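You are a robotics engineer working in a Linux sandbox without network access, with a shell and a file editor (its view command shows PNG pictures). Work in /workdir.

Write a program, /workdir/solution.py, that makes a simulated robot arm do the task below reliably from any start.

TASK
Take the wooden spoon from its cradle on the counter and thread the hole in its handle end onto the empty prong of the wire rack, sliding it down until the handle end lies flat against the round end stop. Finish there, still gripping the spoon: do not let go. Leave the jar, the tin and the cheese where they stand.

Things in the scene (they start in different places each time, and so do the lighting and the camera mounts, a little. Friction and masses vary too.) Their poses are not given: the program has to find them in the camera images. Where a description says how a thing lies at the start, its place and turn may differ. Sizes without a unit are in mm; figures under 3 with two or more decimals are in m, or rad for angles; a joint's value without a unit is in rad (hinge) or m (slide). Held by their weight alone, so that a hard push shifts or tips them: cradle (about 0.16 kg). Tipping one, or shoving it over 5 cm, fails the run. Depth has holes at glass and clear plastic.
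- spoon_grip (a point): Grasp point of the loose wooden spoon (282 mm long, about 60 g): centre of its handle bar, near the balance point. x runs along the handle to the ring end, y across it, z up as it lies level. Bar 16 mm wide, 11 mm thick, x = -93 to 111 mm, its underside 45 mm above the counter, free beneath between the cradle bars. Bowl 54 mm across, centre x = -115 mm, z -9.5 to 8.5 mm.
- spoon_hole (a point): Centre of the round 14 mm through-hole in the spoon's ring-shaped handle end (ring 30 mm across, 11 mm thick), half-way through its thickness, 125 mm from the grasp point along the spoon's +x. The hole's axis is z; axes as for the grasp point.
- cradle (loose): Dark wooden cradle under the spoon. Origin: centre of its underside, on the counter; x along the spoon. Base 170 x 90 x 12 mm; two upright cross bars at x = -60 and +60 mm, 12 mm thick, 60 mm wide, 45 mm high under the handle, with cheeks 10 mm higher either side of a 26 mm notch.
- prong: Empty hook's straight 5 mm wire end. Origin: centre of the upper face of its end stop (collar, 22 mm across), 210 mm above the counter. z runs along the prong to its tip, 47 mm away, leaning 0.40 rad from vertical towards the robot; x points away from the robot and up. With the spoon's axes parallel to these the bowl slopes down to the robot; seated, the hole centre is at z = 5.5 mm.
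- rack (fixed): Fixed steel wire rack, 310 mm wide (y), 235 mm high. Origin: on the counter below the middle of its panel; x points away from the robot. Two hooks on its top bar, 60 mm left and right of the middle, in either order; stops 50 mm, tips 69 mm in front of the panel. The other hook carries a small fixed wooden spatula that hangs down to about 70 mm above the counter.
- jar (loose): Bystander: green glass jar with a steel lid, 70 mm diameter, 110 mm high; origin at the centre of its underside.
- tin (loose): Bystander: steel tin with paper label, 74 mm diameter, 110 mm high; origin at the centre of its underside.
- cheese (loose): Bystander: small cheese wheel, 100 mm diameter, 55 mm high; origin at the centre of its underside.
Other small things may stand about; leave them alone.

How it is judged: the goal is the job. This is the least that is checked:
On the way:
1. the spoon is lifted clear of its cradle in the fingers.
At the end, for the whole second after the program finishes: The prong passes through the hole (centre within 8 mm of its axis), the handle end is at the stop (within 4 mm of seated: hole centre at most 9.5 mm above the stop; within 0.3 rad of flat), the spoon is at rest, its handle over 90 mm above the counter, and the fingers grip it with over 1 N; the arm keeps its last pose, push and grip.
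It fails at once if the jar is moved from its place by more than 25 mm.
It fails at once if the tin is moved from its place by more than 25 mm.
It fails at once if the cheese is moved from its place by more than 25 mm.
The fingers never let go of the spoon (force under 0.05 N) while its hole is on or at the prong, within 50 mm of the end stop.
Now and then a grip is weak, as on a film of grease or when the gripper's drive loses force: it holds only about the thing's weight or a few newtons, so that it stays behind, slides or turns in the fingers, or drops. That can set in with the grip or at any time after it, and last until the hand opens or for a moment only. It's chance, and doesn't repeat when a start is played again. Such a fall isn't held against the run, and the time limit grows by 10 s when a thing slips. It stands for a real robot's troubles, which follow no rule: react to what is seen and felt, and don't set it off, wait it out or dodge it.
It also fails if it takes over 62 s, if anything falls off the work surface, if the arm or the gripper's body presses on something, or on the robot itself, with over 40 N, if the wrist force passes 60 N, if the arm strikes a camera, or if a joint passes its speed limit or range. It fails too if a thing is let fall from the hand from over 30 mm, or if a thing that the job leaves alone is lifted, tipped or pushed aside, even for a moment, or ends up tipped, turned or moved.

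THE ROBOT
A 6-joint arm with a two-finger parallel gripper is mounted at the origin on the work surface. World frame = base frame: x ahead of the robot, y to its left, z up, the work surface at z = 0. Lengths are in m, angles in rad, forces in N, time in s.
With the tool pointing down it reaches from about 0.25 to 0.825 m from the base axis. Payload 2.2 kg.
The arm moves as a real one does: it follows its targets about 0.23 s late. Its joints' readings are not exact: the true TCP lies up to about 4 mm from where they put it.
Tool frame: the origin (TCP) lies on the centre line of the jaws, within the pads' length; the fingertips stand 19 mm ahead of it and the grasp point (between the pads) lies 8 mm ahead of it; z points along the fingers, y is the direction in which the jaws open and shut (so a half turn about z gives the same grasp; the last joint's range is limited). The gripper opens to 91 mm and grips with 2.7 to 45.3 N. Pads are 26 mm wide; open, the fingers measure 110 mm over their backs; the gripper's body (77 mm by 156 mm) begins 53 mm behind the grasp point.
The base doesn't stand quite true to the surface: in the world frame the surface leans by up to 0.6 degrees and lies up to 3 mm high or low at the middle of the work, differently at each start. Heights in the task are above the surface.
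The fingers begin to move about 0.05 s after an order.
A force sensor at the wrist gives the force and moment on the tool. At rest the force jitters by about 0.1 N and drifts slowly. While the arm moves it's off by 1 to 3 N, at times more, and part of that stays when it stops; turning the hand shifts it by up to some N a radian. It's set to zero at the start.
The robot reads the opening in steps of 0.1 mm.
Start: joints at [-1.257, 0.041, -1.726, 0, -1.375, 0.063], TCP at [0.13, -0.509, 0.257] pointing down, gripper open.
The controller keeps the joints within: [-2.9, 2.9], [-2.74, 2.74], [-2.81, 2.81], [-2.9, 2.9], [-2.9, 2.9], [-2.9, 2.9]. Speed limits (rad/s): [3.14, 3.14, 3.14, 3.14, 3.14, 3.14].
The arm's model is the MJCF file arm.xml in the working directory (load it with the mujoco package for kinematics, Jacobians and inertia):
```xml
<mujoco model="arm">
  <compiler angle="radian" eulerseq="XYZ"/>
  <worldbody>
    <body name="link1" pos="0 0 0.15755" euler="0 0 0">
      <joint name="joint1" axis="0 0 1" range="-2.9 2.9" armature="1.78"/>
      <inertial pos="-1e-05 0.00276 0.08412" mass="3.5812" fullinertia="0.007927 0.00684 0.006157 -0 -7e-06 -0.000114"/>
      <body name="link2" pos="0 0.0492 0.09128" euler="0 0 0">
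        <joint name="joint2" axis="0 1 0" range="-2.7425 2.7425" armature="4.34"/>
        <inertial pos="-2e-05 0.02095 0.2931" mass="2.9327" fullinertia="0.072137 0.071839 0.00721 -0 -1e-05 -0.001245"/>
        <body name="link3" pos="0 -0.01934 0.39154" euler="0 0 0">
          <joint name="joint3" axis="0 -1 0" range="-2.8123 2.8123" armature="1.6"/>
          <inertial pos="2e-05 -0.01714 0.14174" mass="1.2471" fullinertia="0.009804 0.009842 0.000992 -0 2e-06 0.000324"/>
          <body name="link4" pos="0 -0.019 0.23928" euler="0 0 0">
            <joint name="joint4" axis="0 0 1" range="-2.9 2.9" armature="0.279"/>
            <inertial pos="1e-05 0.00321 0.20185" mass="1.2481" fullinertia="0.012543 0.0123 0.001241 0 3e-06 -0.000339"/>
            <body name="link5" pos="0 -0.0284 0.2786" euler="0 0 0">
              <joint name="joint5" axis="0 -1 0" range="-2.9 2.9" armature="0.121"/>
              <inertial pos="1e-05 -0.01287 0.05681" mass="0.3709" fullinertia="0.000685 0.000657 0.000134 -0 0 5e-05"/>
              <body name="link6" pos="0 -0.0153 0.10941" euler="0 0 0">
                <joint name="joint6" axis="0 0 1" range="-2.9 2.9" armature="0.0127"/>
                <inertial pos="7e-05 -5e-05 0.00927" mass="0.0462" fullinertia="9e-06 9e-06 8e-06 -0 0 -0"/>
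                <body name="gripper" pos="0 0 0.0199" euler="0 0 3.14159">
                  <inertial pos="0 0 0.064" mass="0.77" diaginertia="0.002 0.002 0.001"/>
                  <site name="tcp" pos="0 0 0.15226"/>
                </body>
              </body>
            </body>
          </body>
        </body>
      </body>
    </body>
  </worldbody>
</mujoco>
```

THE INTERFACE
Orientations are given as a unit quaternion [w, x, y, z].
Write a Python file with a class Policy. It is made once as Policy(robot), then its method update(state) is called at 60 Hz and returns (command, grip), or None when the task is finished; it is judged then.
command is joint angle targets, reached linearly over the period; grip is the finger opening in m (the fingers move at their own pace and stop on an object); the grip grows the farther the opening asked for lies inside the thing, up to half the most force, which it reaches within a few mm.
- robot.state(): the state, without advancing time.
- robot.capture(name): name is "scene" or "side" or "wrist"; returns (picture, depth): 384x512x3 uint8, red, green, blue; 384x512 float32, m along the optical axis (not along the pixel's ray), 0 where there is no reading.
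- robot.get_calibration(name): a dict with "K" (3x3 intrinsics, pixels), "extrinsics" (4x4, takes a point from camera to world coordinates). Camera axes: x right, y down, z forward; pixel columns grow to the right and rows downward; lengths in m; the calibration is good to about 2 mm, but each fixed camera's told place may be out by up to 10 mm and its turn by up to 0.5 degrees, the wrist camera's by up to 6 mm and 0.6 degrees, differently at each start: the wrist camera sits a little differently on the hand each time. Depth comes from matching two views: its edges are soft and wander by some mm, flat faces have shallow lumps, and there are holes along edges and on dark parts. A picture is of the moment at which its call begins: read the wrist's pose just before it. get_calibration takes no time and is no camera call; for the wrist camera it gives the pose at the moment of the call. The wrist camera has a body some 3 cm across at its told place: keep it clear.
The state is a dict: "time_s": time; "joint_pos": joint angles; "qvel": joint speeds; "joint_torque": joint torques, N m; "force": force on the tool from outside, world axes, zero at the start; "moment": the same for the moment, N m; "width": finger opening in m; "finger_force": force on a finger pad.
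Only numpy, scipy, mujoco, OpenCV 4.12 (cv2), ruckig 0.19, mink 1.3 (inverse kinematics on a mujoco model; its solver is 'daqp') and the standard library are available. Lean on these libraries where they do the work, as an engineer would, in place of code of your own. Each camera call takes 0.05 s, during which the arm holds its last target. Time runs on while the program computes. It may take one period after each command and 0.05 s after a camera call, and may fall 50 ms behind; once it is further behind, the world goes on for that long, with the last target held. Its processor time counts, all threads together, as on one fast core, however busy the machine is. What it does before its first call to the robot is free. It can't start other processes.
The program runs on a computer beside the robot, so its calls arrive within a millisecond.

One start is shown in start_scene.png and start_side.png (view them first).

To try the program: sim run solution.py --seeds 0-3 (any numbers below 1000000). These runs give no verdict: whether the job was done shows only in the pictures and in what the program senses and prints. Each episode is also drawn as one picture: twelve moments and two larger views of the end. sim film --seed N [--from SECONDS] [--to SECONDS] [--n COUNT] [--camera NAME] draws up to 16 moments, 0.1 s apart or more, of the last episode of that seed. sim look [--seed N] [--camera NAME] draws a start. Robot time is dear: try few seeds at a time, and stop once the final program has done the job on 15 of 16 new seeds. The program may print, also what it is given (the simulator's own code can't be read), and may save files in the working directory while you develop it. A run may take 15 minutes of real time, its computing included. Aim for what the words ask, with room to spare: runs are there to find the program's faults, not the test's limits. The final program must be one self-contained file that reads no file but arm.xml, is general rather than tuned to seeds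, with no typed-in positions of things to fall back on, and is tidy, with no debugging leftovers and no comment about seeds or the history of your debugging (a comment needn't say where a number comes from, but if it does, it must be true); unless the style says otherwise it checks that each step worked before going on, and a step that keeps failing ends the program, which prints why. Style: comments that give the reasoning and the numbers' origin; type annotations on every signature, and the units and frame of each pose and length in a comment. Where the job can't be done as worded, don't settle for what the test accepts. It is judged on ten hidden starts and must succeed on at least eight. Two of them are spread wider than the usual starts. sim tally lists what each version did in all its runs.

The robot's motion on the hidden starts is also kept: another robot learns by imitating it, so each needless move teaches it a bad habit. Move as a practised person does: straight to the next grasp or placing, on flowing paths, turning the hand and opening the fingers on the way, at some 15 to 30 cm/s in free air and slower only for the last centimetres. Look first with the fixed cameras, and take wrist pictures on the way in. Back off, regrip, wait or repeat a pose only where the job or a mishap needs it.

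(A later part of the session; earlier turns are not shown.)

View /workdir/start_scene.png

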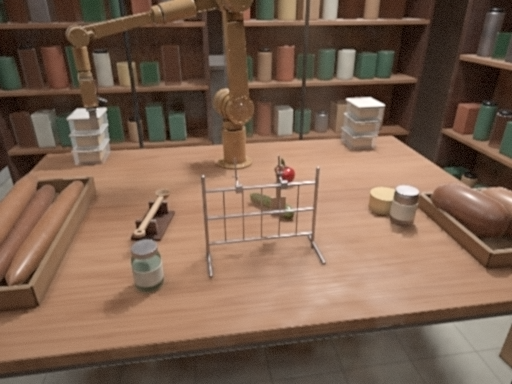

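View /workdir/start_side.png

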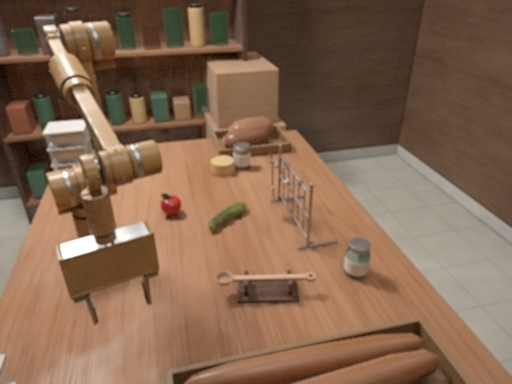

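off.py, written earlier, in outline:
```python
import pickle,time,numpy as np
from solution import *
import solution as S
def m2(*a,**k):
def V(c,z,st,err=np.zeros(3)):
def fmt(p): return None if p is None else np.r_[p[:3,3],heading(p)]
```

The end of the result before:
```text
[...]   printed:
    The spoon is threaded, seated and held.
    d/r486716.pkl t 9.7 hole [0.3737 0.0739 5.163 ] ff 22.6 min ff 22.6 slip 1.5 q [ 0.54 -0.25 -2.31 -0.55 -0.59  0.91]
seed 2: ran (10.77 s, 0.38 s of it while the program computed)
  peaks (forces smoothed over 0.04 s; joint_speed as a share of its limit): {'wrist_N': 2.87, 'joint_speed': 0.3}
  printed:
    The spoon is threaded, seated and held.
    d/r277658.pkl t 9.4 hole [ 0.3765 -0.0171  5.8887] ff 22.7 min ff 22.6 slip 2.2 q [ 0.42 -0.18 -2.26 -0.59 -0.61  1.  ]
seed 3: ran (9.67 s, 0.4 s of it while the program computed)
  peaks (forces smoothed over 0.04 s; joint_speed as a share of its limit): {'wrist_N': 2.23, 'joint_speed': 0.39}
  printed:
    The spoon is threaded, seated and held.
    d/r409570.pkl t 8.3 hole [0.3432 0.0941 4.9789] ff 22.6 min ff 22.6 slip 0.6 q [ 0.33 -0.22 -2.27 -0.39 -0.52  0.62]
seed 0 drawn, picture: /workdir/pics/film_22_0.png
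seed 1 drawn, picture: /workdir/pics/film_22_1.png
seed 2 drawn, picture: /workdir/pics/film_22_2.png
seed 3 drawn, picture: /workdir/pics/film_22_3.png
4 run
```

```bash
cd /workdir; cat > an.py <<'E'
from off import *
import sys
log,ims,tr,err=pickle.load(open(sys.argv[1],'rb'))
print('mount',err)
for t in tr: print(round(t[0],2),t[1],'held',t[2]*1000,round(t[3],3),'hole',t[4]*1000,'prong',t[5],round(t[6],1))
if len(sys.argv)>2:
  last=None
  for st,q,g in log[::int(sys.argv[2])]:
    p=kin.palm(st['joint_pos']);v=0 if last is None else np.linalg.norm(p[:3,3]-last[1])/(st['time_s']-last[0]);last=(st['time_s'],p[:3,3])
    print(round(st['time_s'],2),fmt(p),'v %.3f'%v,st['force'].round(1),st['moment'].round(2),round(st['width'],4),round(st['finger_force'],1))
E
python an.py d/r577348.pkl 5;python an.py d/r277658.pkl
```

View /workdir/pics/film_22_0.png

```text
mount [-0.0024 -0.0031  0.0026]
3.83 True held [103.1853   0.5    -27.4179] -0.221 hole [  10.5164 -451.0943 -175.9516] prong [0.5804 0.1232 0.21  ] 22.6
4.12 True held [103.1644   0.5    -27.4484] -0.222 hole [  10.4885 -451.0934 -175.9813] prong [0.5804 0.1232 0.21  ] 22.6
4.38 True held [103.1785   1.     -27.3873] -0.221 hole [  13.1886 -447.5561 -156.3068] prong [0.5804 0.1232 0.21  ] 22.6
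4.65 True held [103.2012   0.5    -27.3273] -0.221 hole [  39.1518 -449.0564  -83.6419] prong [0.5804 0.1232 0.21  ] 22.6
4.92 True held [103.201    0.5    -27.3214] -0.221 hole [  35.6108 -433.2692    8.7309] prong [0.5804 0.1232 0.21  ] 22.6
5.18 True held [102.3194   0.5    -21.8341] -0.135 hole [  11.8641 -377.1391   75.9804] prong [0.5804 0.1232 0.21  ] 22.6
5.45 True held [102.3342   0.5    -21.7927] -0.134 hole [   0.1107 -309.4798   88.8224] prong [0.5804 0.1232 0.21  ] 22.6
5.72 True held [102.3343   0.5    -21.8029] -0.134 hole [  -2.8834 -233.3016   83.9463] prong [0.5804 0.1232 0.21  ] 22.6
5.98 True held [102.3268   0.5    -21.802 ] -0.134 hole [  -2.8709 -161.3359   82.0986] prong [0.5804 0.1232 0.21  ] 22.6
6.25 True held [102.3214   0.5    -21.8305] -0.135 hole [ -2.8654 -89.3609  82.2589] prong [0.5804 0.1232 0.21  ] 22.6
6.52 True held [102.32     0.5    -21.8322] -0.135 hole [ -2.2259 -26.4768  78.8946] prong [0.5776 0.119  0.2134] 22.7
6.78 True held [102.3158   0.5    -21.8682] -0.135 hole [-2.9966 -4.3577 76.9929] prong [0.5776 0.119  0.2134] 22.6
7.05 True held [102.3327   0.5    -21.8122] -0.134 hole [ 0.2775  1.7482 64.4775] prong [0.5776 0.119  0.2134] 22.6
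7.32 True held [102.3164   0.5    -21.8589] -0.135 hole [ 1.8744  1.5409 46.3484] prong [0.5776 0.119  0.2134] 22.7
7.58 True held [102.3309   0.5    -21.8383] -0.134 hole [ 0.51    0.2185 25.7944] prong [0.5776 0.119  0.2134] 22.7
7.85 True held [102.3373   0.5    -21.8088] -0.134 hole [-0.0387 -0.1365  8.618 ] prong [0.5776 0.119  0.2134] 22.6
8.12 True held [102.3955   0.5    -21.4835] -0.131 hole [0.3264 0.144  5.1434] prong [0.5776 0.119  0.2134] 22.7
8.38 True held [102.4382   0.5    -21.2417] -0.128 hole [0.4369 0.2549 5.157 ] prong [0.5776 0.119  0.2134] 22.7
8.65 True held [102.4576   0.5    -21.1026] -0.127 hole [0.4302 0.2475 5.1678] prong [0.5776 0.119  0.2134] 22.7
8.92 True held [102.4912   0.5    -20.9791] -0.126 hole [0.4453 0.2352 5.2451] prong [0.5776 0.119  0.2134] 22.7
9.17 True held [102.5109   0.5    -20.8285] -0.125 hole [0.0972 0.0247 5.0451] prong [0.5776 0.119  0.2134] 22.6
0.0 [ 0.1302 -0.5082  0.2566 -1.32   -0.0017] v 0.000 [0. 0. 0.] [-0. -0.  0.] 0.0913 0.0
0.35 [ 0.1302 -0.5082  0.2566 -1.32   -0.0017] v 0.000 [0.  0.1 0. ] [ 0.   -0.01 -0.01] 0.09 0.0
0.43 [ 0.1302 -0.5082  0.2566 -1.32   -0.0017] v 0.000 [-0.  0. -0.] [-0.01 -0.   -0.01] 0.0828 0.0
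0.52 [ 0.1302 -0.5082  0.2567 -1.32   -0.0016] v 0.001 [-0.3 -0.  -0.4] [-0.    0.03 -0.01] 0.0738 0.0
0.6 [ 0.132  -0.5076  0.2575 -1.3146  0.0007] v 0.024 [-1.1 -0.2  0.1] [0.   0.04 0.01] 0.0647 0.0
0.68 [ 0.1371 -0.5051  0.2561 -1.2986  0.0056] v 0.070 [-2.2  0.3  0.3] [-0.01  0.06 -0.  ] 0.0555 0.0
0.77 [ 0.1459 -0.4997  0.2525 -1.2707  0.0105] v 0.131 [-2.9 -0.7  1.8] [-0.02  0.06 -0.01] 0.051 0.0
0.85 [ 0.1584 -0.492   0.248  -1.2312  0.0176] v 0.185 [-0.7 -1.6  0.2] [-0.    0.04 -0.01] 0.0502 0.0
0.93 [ 0.1738 -0.4829  0.243  -1.1829  0.0272] v 0.222 [-1.4 -0.6 -1.9] [0.01 0.06 0.01] 0.05 0.0
1.02 [ 0.1907 -0.4728  0.2375 -1.129   0.0382] v 0.245 [ 0.3  0.5 -0.4] [ 0.02  0.07 -0.01] 0.05 0.0
1.1 [ 0.2084 -0.4623  0.2317 -1.0722  0.0498] v 0.257 [-1.4  0.  -0.8] [0.03 0.07 0.01] 0.05 0.0
1.18 [ 0.2263 -0.4516  0.2257 -1.0138  0.0616] v 0.261 [-1.4 -0.6 -0.2] [0.06 0.09 0.  ] 0.05 0.0
1.27 [ 0.2444 -0.4408  0.2197 -0.9545  0.0735] v 0.262 [-3.2  0.2 -0.5] [0.02 0.12 0.  ] 0.05 0.0
1.35 [ 0.2629 -0.4297  0.2136 -0.8956  0.0856] v 0.270 [-3.4  1.6 -2.9] [ 0.04  0.11 -0.01] 0.05 0.0
1.43 [ 0.2814 -0.4185  0.2074 -0.8365  0.0977] v 0.270 [-2.3 -1.5 -1.3] [0.04 0.14 0.01] 0.05 0.0
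1.52 [ 0.3    -0.4074  0.2017 -0.7773  0.1105] v 0.268 [-2.3  1.3 -1.3] [ 0.04  0.16 -0.01] 0.05 0.0
1.6 [ 0.3186 -0.3964  0.1972 -0.718   0.1259] v 0.265 [-3.4  1.   0.2] [0.04 0.17 0.  ] 0.05 0.0
1.68 [ 0.3373 -0.3854  0.1923 -0.6586  0.1403] v 0.267 [-4.2 -0.8 -1.1] [ 0.04  0.2  -0.  ] 0.05 0.0
1.77 [ 0.3559 -0.3742  0.1864 -0.5993  0.1527] v 0.269 [-4.7  1.7 -1.9] [0.03 0.21 0.  ] 0.05 0.0
1.85 [ 0.3745 -0.3631  0.1803 -0.54    0.1647] v 0.270 [-3.3 -1.5 -1.7] [ 0.02  0.22 -0.01] 0.05 0.0
1.98 [ 0.4032 -0.3444  0.1691 -0.4454  0.1812] v 0.271 [-4.8 -1.9 -0.7] [0.01 0.25 0.  ] 0.05 0.0
2.07 [ 0.4188 -0.3325  0.161  -0.3901  0.188 ] v 0.254 [-4.4 -2.3 -1.6] [-0.01  0.28  0.02] 0.05 0.0
2.25 [ 0.4479 -0.313   0.1487 -0.2951  0.2039] v 0.203 [-4.3 -1.6 -0.3] [0.02 0.27 0.02] 0.05 0.0
2.33 [ 0.4566 -0.3092  0.1469 -0.2717  0.2105] v 0.116 [-4.8 -0.5 -1.2] [-0.01  0.3   0.03] 0.05 0.0
2.47 [ 0.4652 -0.3072  0.1441 -0.2509  0.2156] v 0.070 [-5.3 -1.6 -1. ] [-0.01  0.29  0.02] 0.05 0.0
2.55 [ 0.4685 -0.308   0.1404 -0.2452  0.2159] v 0.060 [-5.5 -2.  -0.8] [-0.03  0.31  0.01] 0.05 0.0
2.63 [ 0.4709 -0.3092  0.1334 -0.2425  0.216 ] v 0.089 [-5.6 -2.2 -1.4] [-0.02  0.33 -0.  ] 0.05 0.0
2.83 [ 0.4754 -0.3117  0.1116 -0.2405  0.22  ] v 0.112 [-5.2 -1.2 -1.5] [-0.02  0.32  0.01] 0.05 0.0
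2.92 [ 0.4753 -0.3114  0.1002 -0.2407  0.2195] v 0.137 [-4.1 -2.1 -1.1] [-0.03  0.32  0.01] 0.05 0.0
3.0 [ 0.4748 -0.3109  0.0858 -0.2418  0.2167] v 0.172 [-6.3 -3.8 -0.8] [-0.02  0.34  0.01] 0.05 0.0
3.08 [ 0.474  -0.3104  0.0735 -0.2427  0.2135] v 0.149 [-4.7 -0.7 -0.9] [-0.03  0.33  0.01] 0.05 0.0
3.17 [ 0.4733 -0.3098  0.0652 -0.2432  0.2114] v 0.101 [-5.9 -2.1 -2.2] [-0.02  0.31  0.01] 0.05 0.0
3.25 [ 0.4731 -0.3096  0.0608 -0.2433  0.211 ] v 0.052 [-5.4 -2.2 -1.1] [-0.03  0.32  0.02] 0.05 0.0
3.33 [ 0.4731 -0.3096  0.059  -0.2433  0.2115] v 0.022 [-5.4 -2.2 -1.5] [-0.02  0.33  0.01] 0.05 0.0
3.42 [ 0.4732 -0.3096  0.0582 -0.2433  0.212 ] v 0.009 [-5.9 -2.1 -1.1] [-0.03  0.32  0.02] 0.0496 0.0
3.5 [ 0.4731 -0.3095  0.0578 -0.2433  0.2121] v 0.005 [-5.6 -1.8 -1.2] [-0.02  0.32  0.03] 0.0431 0.0
3.58 [ 0.473  -0.3095  0.0575 -0.2433  0.2119] v 0.004 [-5.7 -2.  -1.2] [-0.02  0.32  0.01] 0.0344 0.0
3.67 [ 0.4729 -0.3094  0.0573 -0.2433  0.2117] v 0.003 [-5.7 -2.  -1.4] [-0.04  0.33  0.02] 0.0252 0.0
3.75 [ 0.4729 -0.3094  0.0572 -0.2433  0.2116] v 0.002 [-5.6 -2.4 -1.1] [-0.02  0.31  0.04] 0.016 2.0
3.88 [ 0.4729 -0.3094  0.0572 -0.2432  0.2116] v 0.000 [-5.6 -1.8 -0.2] [-0.    0.29  0.01] 0.0159 22.6
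3.97 [ 0.4729 -0.3094  0.0572 -0.2432  0.2116] v 0.000 [-5.7 -1.8 -0.1] [0.01 0.29 0.02] 0.0159 22.6
4.05 [ 0.4729 -0.3094  0.0572 -0.2432  0.2116] v 0.000 [-5.7 -1.8 -0.1] [0.01 0.29 0.02] 0.0159 22.6
4.18 [ 0.4724 -0.309   0.0576 -0.2432  0.2098] v 0.006 [-5.  -3.  -2.3] [-0.04  0.3   0.  ] 0.0159 22.6
4.27 [ 0.4702 -0.3073  0.0618 -0.2435  0.2035] v 0.060 [-5.1 -2.9 -2.3] [-0.04  0.33  0.01] 0.0159 22.6
4.4 [ 0.4685 -0.3054  0.0808 -0.2453  0.2017] v 0.144 [-6.6 -1.5 -2.7] [-0.04  0.34  0.01] 0.0159 22.6
4.48 [ 0.4688 -0.305   0.0994 -0.2431  0.2106] v 0.223 [-5.  -1.3 -3.2] [-0.03  0.28  0.02] 0.0159 22.6
4.57 [ 0.4677 -0.306   0.122  -0.2389  0.2308] v 0.272 [-3.7 -1.8 -3.3] [-0.06  0.29  0.02] 0.0159 22.6
4.7 [ 0.458  -0.3045  0.1616 -0.2379  0.2915] v 0.306 [-5.9 -4.3 -1.3] [-0.04  0.36 -0.  ] 0.0159 22.6
4.78 [ 0.4473 -0.3     0.1835 -0.2382  0.3343] v 0.298 [-5.8 -3.8 -2.9] [-0.04  0.4  -0.01] 0.0159 22.6
4.87 [ 0.436  -0.2915  0.2044 -0.2383  0.3822] v 0.303 [-4.1 -3.7 -1.9] [-0.07  0.43 -0.03] 0.0159 22.6
5.0 [ 0.4165 -0.2681  0.2311 -0.2388  0.4582] v 0.304 [-4.  -4.  -2.4] [-0.03  0.54 -0.05] 0.0159 5.3
5.08 [ 0.4068 -0.2494  0.2419 -0.2359  0.5074] v 0.284 [-5.1 -2.9 -4.9] [-0.    0.53 -0.04] 0.0159 22.7
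5.27 [ 0.3951 -0.199   0.251  -0.2337  0.5859] v 0.286 [-3.9 -3.2 -3.6] [0.11 0.6  0.01] 0.0159 22.7
5.35 [ 0.3942 -0.1808  0.2517 -0.2353  0.6017] v 0.218 [-4.7 -3.3 -2.6] [-0.03  0.61 -0.09] 0.0159 22.6
5.48 [ 0.3989 -0.1438  0.252  -0.2293  0.6053] v 0.280 [-5.6 -3.4 -3.7] [ 0.07  0.62 -0.02] 0.0159 22.7
5.57 [ 0.4033 -0.1207  0.253  -0.2238  0.5982] v 0.283 [-5.6 -3.6 -2.4] [ 0.02  0.6  -0.02] 0.0159 22.7
5.65 [ 0.4062 -0.0977  0.2523 -0.2197  0.5794] v 0.278 [-5.4 -2.4 -1.5] [-0.01  0.53 -0.02] 0.0159 22.6
5.78 [ 0.4106 -0.0616  0.2501 -0.2131  0.5477] v 0.273 [-4.1 -4.4 -2.2] [ 0.01  0.56 -0.02] 0.0159 22.6
5.87 [ 0.4146 -0.0401  0.2509 -0.2107  0.5383] v 0.262 [-4.4 -4.2 -3.2] [ 0.    0.55 -0.02] 0.0159 22.7
6.0 [ 0.4209 -0.0051  0.2514 -0.2058  0.5313] v 0.267 [-3.4 -1.5 -2.1] [-0.01  0.56 -0.03] 0.0159 22.6
6.08 [ 0.4248  0.0167  0.2516 -0.2015  0.5296] v 0.266 [-4.9 -1.3 -3.7] [-0.01  0.55 -0.03] 0.0159 22.7
6.17 [ 0.4287  0.0383  0.2517 -0.1984  0.5289] v 0.263 [-5.8 -3.3 -2.3] [-0.02  0.54 -0.02] 0.0159 22.6
6.35 [ 0.4372  0.0851  0.252  -0.1887  0.5289] v 0.260 [-5.4 -2.  -2.3] [0.07 0.53 0.02] 0.0159 22.7
6.43 [ 0.4397  0.1015  0.2519 -0.1884  0.5285] v 0.199 [-6.  -2.8 -4.2] [-0.02  0.56 -0.03] 0.0159 22.6
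6.57 [ 0.4436  0.1259  0.2528 -0.1903  0.5289] v 0.185 [-6.1 -3.  -3.6] [0.04 0.54 0.  ] 0.0159 22.7
6.65 [ 0.4449  0.1352  0.253  -0.1948  0.5294] v 0.114 [-4.1 -2.2 -3.3] [0.04 0.54 0.01] 0.0159 22.7
6.73 [ 0.4463  0.14    0.2518 -0.1994  0.53  ] v 0.061 [-5.1 -2.3 -3. ] [ 0.03  0.55 -0.01] 0.0159 22.7
6.87 [ 0.4495  0.1419  0.2468 -0.2034  0.5298] v 0.047 [-4.9 -2.2 -2.5] [ 0.01  0.57 -0.02] 0.0159 22.7
6.95 [ 0.4524  0.144   0.2434 -0.2029  0.5323] v 0.059 [-5.3 -2.2 -2.9] [ 0.03  0.56 -0.01] 0.0159 22.7
7.08 [ 0.4579  0.1455  0.2381 -0.2043  0.5367] v 0.058 [-4.7 -2.1 -3. ] [ 0.01  0.55 -0.01] 0.0159 22.7
7.17 [ 0.4614  0.1456  0.2347 -0.2062  0.5392] v 0.059 [-4.5 -1.2 -1.5] [ 0.02  0.5  -0.01] 0.0159 22.6
7.25 [ 0.4636  0.1446  0.2288 -0.2065  0.5388] v 0.076 [-5.1 -1.9 -4. ] [-0.    0.55 -0.03] 0.0159 22.7
7.38 [ 0.4662  0.1427  0.2179 -0.206   0.5363] v 0.086 [-5.  -2.1 -3.1] [-0.    0.57 -0.02] 0.0159 22.7
7.47 [ 0.4681  0.1419  0.2119 -0.2059  0.5355] v 0.076 [-5.3 -1.7 -3.4] [ 0.    0.54 -0.02] 0.0159 22.7
7.6 [ 0.4715  0.1409  0.2028 -0.2059  0.5352] v 0.073 [-4.8 -2.1 -3.8] [ 0.    0.55 -0.02] 0.0159 22.6
7.68 [ 0.4736  0.1403  0.1972 -0.2057  0.5349] v 0.072 [-5.8 -2.4 -3.1] [ 0.01  0.55 -0.02] 0.0159 22.7
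7.77 [ 0.4756  0.1398  0.1921 -0.2055  0.5346] v 0.066 [-5.1 -1.9 -3.3] [ 0.01  0.54 -0.01] 0.0159 22.7
7.9 [ 0.4776  0.1392  0.1864 -0.2052  0.534 ] v 0.046 [-4.7 -1.8 -3.1] [ 0.01  0.55 -0.02] 0.0159 22.7
7.98 [ 0.4783  0.1391  0.1849 -0.2053  0.5342] v 0.019 [-5.2 -2.6 -3.4] [ 0.01  0.55 -0.02] 0.0159 22.7
8.07 [ 0.4787  0.1392  0.1846 -0.2053  0.5349] v 0.007 [-5.6 -2.  -2.2] [-0.04  0.44 -0.03] 0.0159 22.6
8.2 [ 0.479   0.1393  0.1845 -0.2055  0.5355] v 0.002 [-5.9 -2.2 -1.7] [-0.06  0.4  -0.06] 0.0159 22.7
8.28 [ 0.4791  0.1393  0.1844 -0.2055  0.5355] v 0.001 [-6.1 -2.3 -1.5] [-0.05  0.37 -0.07] 0.0159 22.7
8.42 [ 0.4791  0.1393  0.1843 -0.2055  0.5355] v 0.001 [-6.4 -2.3 -0.9] [-0.07  0.34 -0.07] 0.0159 22.6
8.5 [ 0.4791  0.1393  0.1843 -0.2055  0.5354] v 0.001 [-6.4 -2.3 -0.8] [-0.07  0.32 -0.07] 0.0159 22.7
8.58 [ 0.4791  0.1393  0.1842 -0.2055  0.5354] v 0.000 [-6.5 -2.2 -0.7] [-0.07  0.29 -0.07] 0.0159 22.7
8.72 [ 0.4791  0.1393  0.1842 -0.2055  0.5354] v 0.000 [-6.5 -2.3 -0.4] [-0.07  0.27 -0.06] 0.0159 22.7
8.8 [ 0.4792  0.1393  0.1842 -0.2055  0.5353] v 0.000 [-6.5 -2.2 -0.4] [-0.06  0.25 -0.07] 0.0159 22.7
8.93 [ 0.4792  0.1393  0.1842 -0.2055  0.5353] v 0.000 [-6.6 -2.1 -0.4] [-0.07  0.22 -0.05] 0.0159 22.7
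9.02 [ 0.4792  0.1393  0.1842 -0.2054  0.5353] v 0.000 [-6.5 -2.1 -0.2] [-0.07  0.23 -0.03] 0.0159 22.7
9.1 [ 0.4791  0.1392  0.1841 -0.2053  0.5353] v 0.001 [-5.5 -2.1  0.3] [-0.08  0.01 -0.  ] 0.0159 22.6
mount [-0.0038 -0.0019 -0.0002]
4.25 True held [103.62    -0.5    -27.6801] -0.223 hole [ -40.694  -338.5896 -157.3423] prong [0.6323 0.1082 0.21  ] 22.6
4.52 True held [103.6162  -0.5    -27.6401] -0.223 hole [ -40.6911 -338.5879 -157.3075] prong [0.6323 0.1082 0.21  ] 22.6
4.78 True held [103.6366  -1.     -27.5836] -0.222 hole [ -39.976  -338.1565 -140.2127] prong [0.6323 0.1082 0.21  ] 22.6
5.05 True held [103.6311  -0.5    -27.5832] -0.223 hole [  -9.6939 -338.9763  -73.3854] prong [0.6323 0.1082 0.21  ] 22.6
5.32 True held [104.138   -0.5    -27.6588] -0.222 hole [   4.2162 -327.4266   12.2637] prong [0.6323 0.1082 0.21  ] 22.6
5.58 True held [103.6297  -0.5    -27.569 ] -0.223 hole [   3.3014 -272.1849   70.4367] prong [0.6323 0.1082 0.21  ] 22.6
5.85 True held [103.6573  -0.5    -27.5246] -0.222 hole [  -0.1054 -197.933    83.2799] prong [0.6323 0.1082 0.21  ] 22.6
6.12 True held [103.1484  -0.5    -27.4447] -0.223 hole [  -2.9834 -122.0524   82.704 ] prong [0.6323 0.1082 0.21  ] 22.6
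6.38 True held [103.1389  -0.5    -27.4691] -0.223 hole [ -4.5908 -41.1153  82.3484] prong [0.6335 0.0969 0.2099] 22.7
6.65 True held [103.6319  -0.5    -27.553 ] -0.223 hole [-2.0535 -8.8261 81.5282] prong [0.6328 0.097  0.2101] 22.7
6.92 True held [103.6556  -0.5    -27.5513] -0.222 hole [-0.0455 -1.5242 71.3994] prong [0.6328 0.097  0.2101] 22.6
7.18 True held [103.6303  -0.5    -27.5815] -0.223 hole [ 3.8685  2.9379 57.3591] prong [0.6328 0.097  0.2101] 22.6
7.45 True held [103.1475  -0.5    -27.4549] -0.223 hole [ 0.9356  0.6565 35.6415] prong [0.6328 0.097  0.2101] 22.6
7.72 True held [103.6684  -0.5    -27.5053] -0.221 hole [ 0.8508  0.0327 16.4112] prong [0.6328 0.097  0.2101] 22.6
7.98 True held [103.7001  -0.5    -27.4491] -0.22 hole [ 0.5898 -0.05    5.547 ] prong [0.6328 0.097  0.2101] 22.6
8.27 True held [104.0013  -0.5    -26.334 ] -0.21 hole [1.0832 0.2758 6.0615] prong [0.6328 0.097  0.2101] 22.6
8.53 True held [104.0669  -1.     -26.0271] -0.207 hole [ 1.0573 -0.2453  6.0855] prong [0.6328 0.097  0.2101] 22.6
8.8 True held [104.0949  -0.5    -25.9086] -0.206 hole [1.051  0.2421 6.1417] prong [0.6328 0.097  0.2101] 22.6
9.07 True held [104.0911  -0.5    -25.9122] -0.206 hole [1.0455 0.2388 6.1152] prong [0.6328 0.097  0.2101] 22.6
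9.33 True held [104.1187  -0.5    -25.8081] -0.205 hole [1.0034 0.2287 6.1522] prong [0.6328 0.097  0.2101] 22.7
9.42 True held [104.183   -0.5    -25.5468] -0.203 hole [ 0.3765 -0.0171  5.8887] prong [0.6328 0.097  0.2101] 22.6
```

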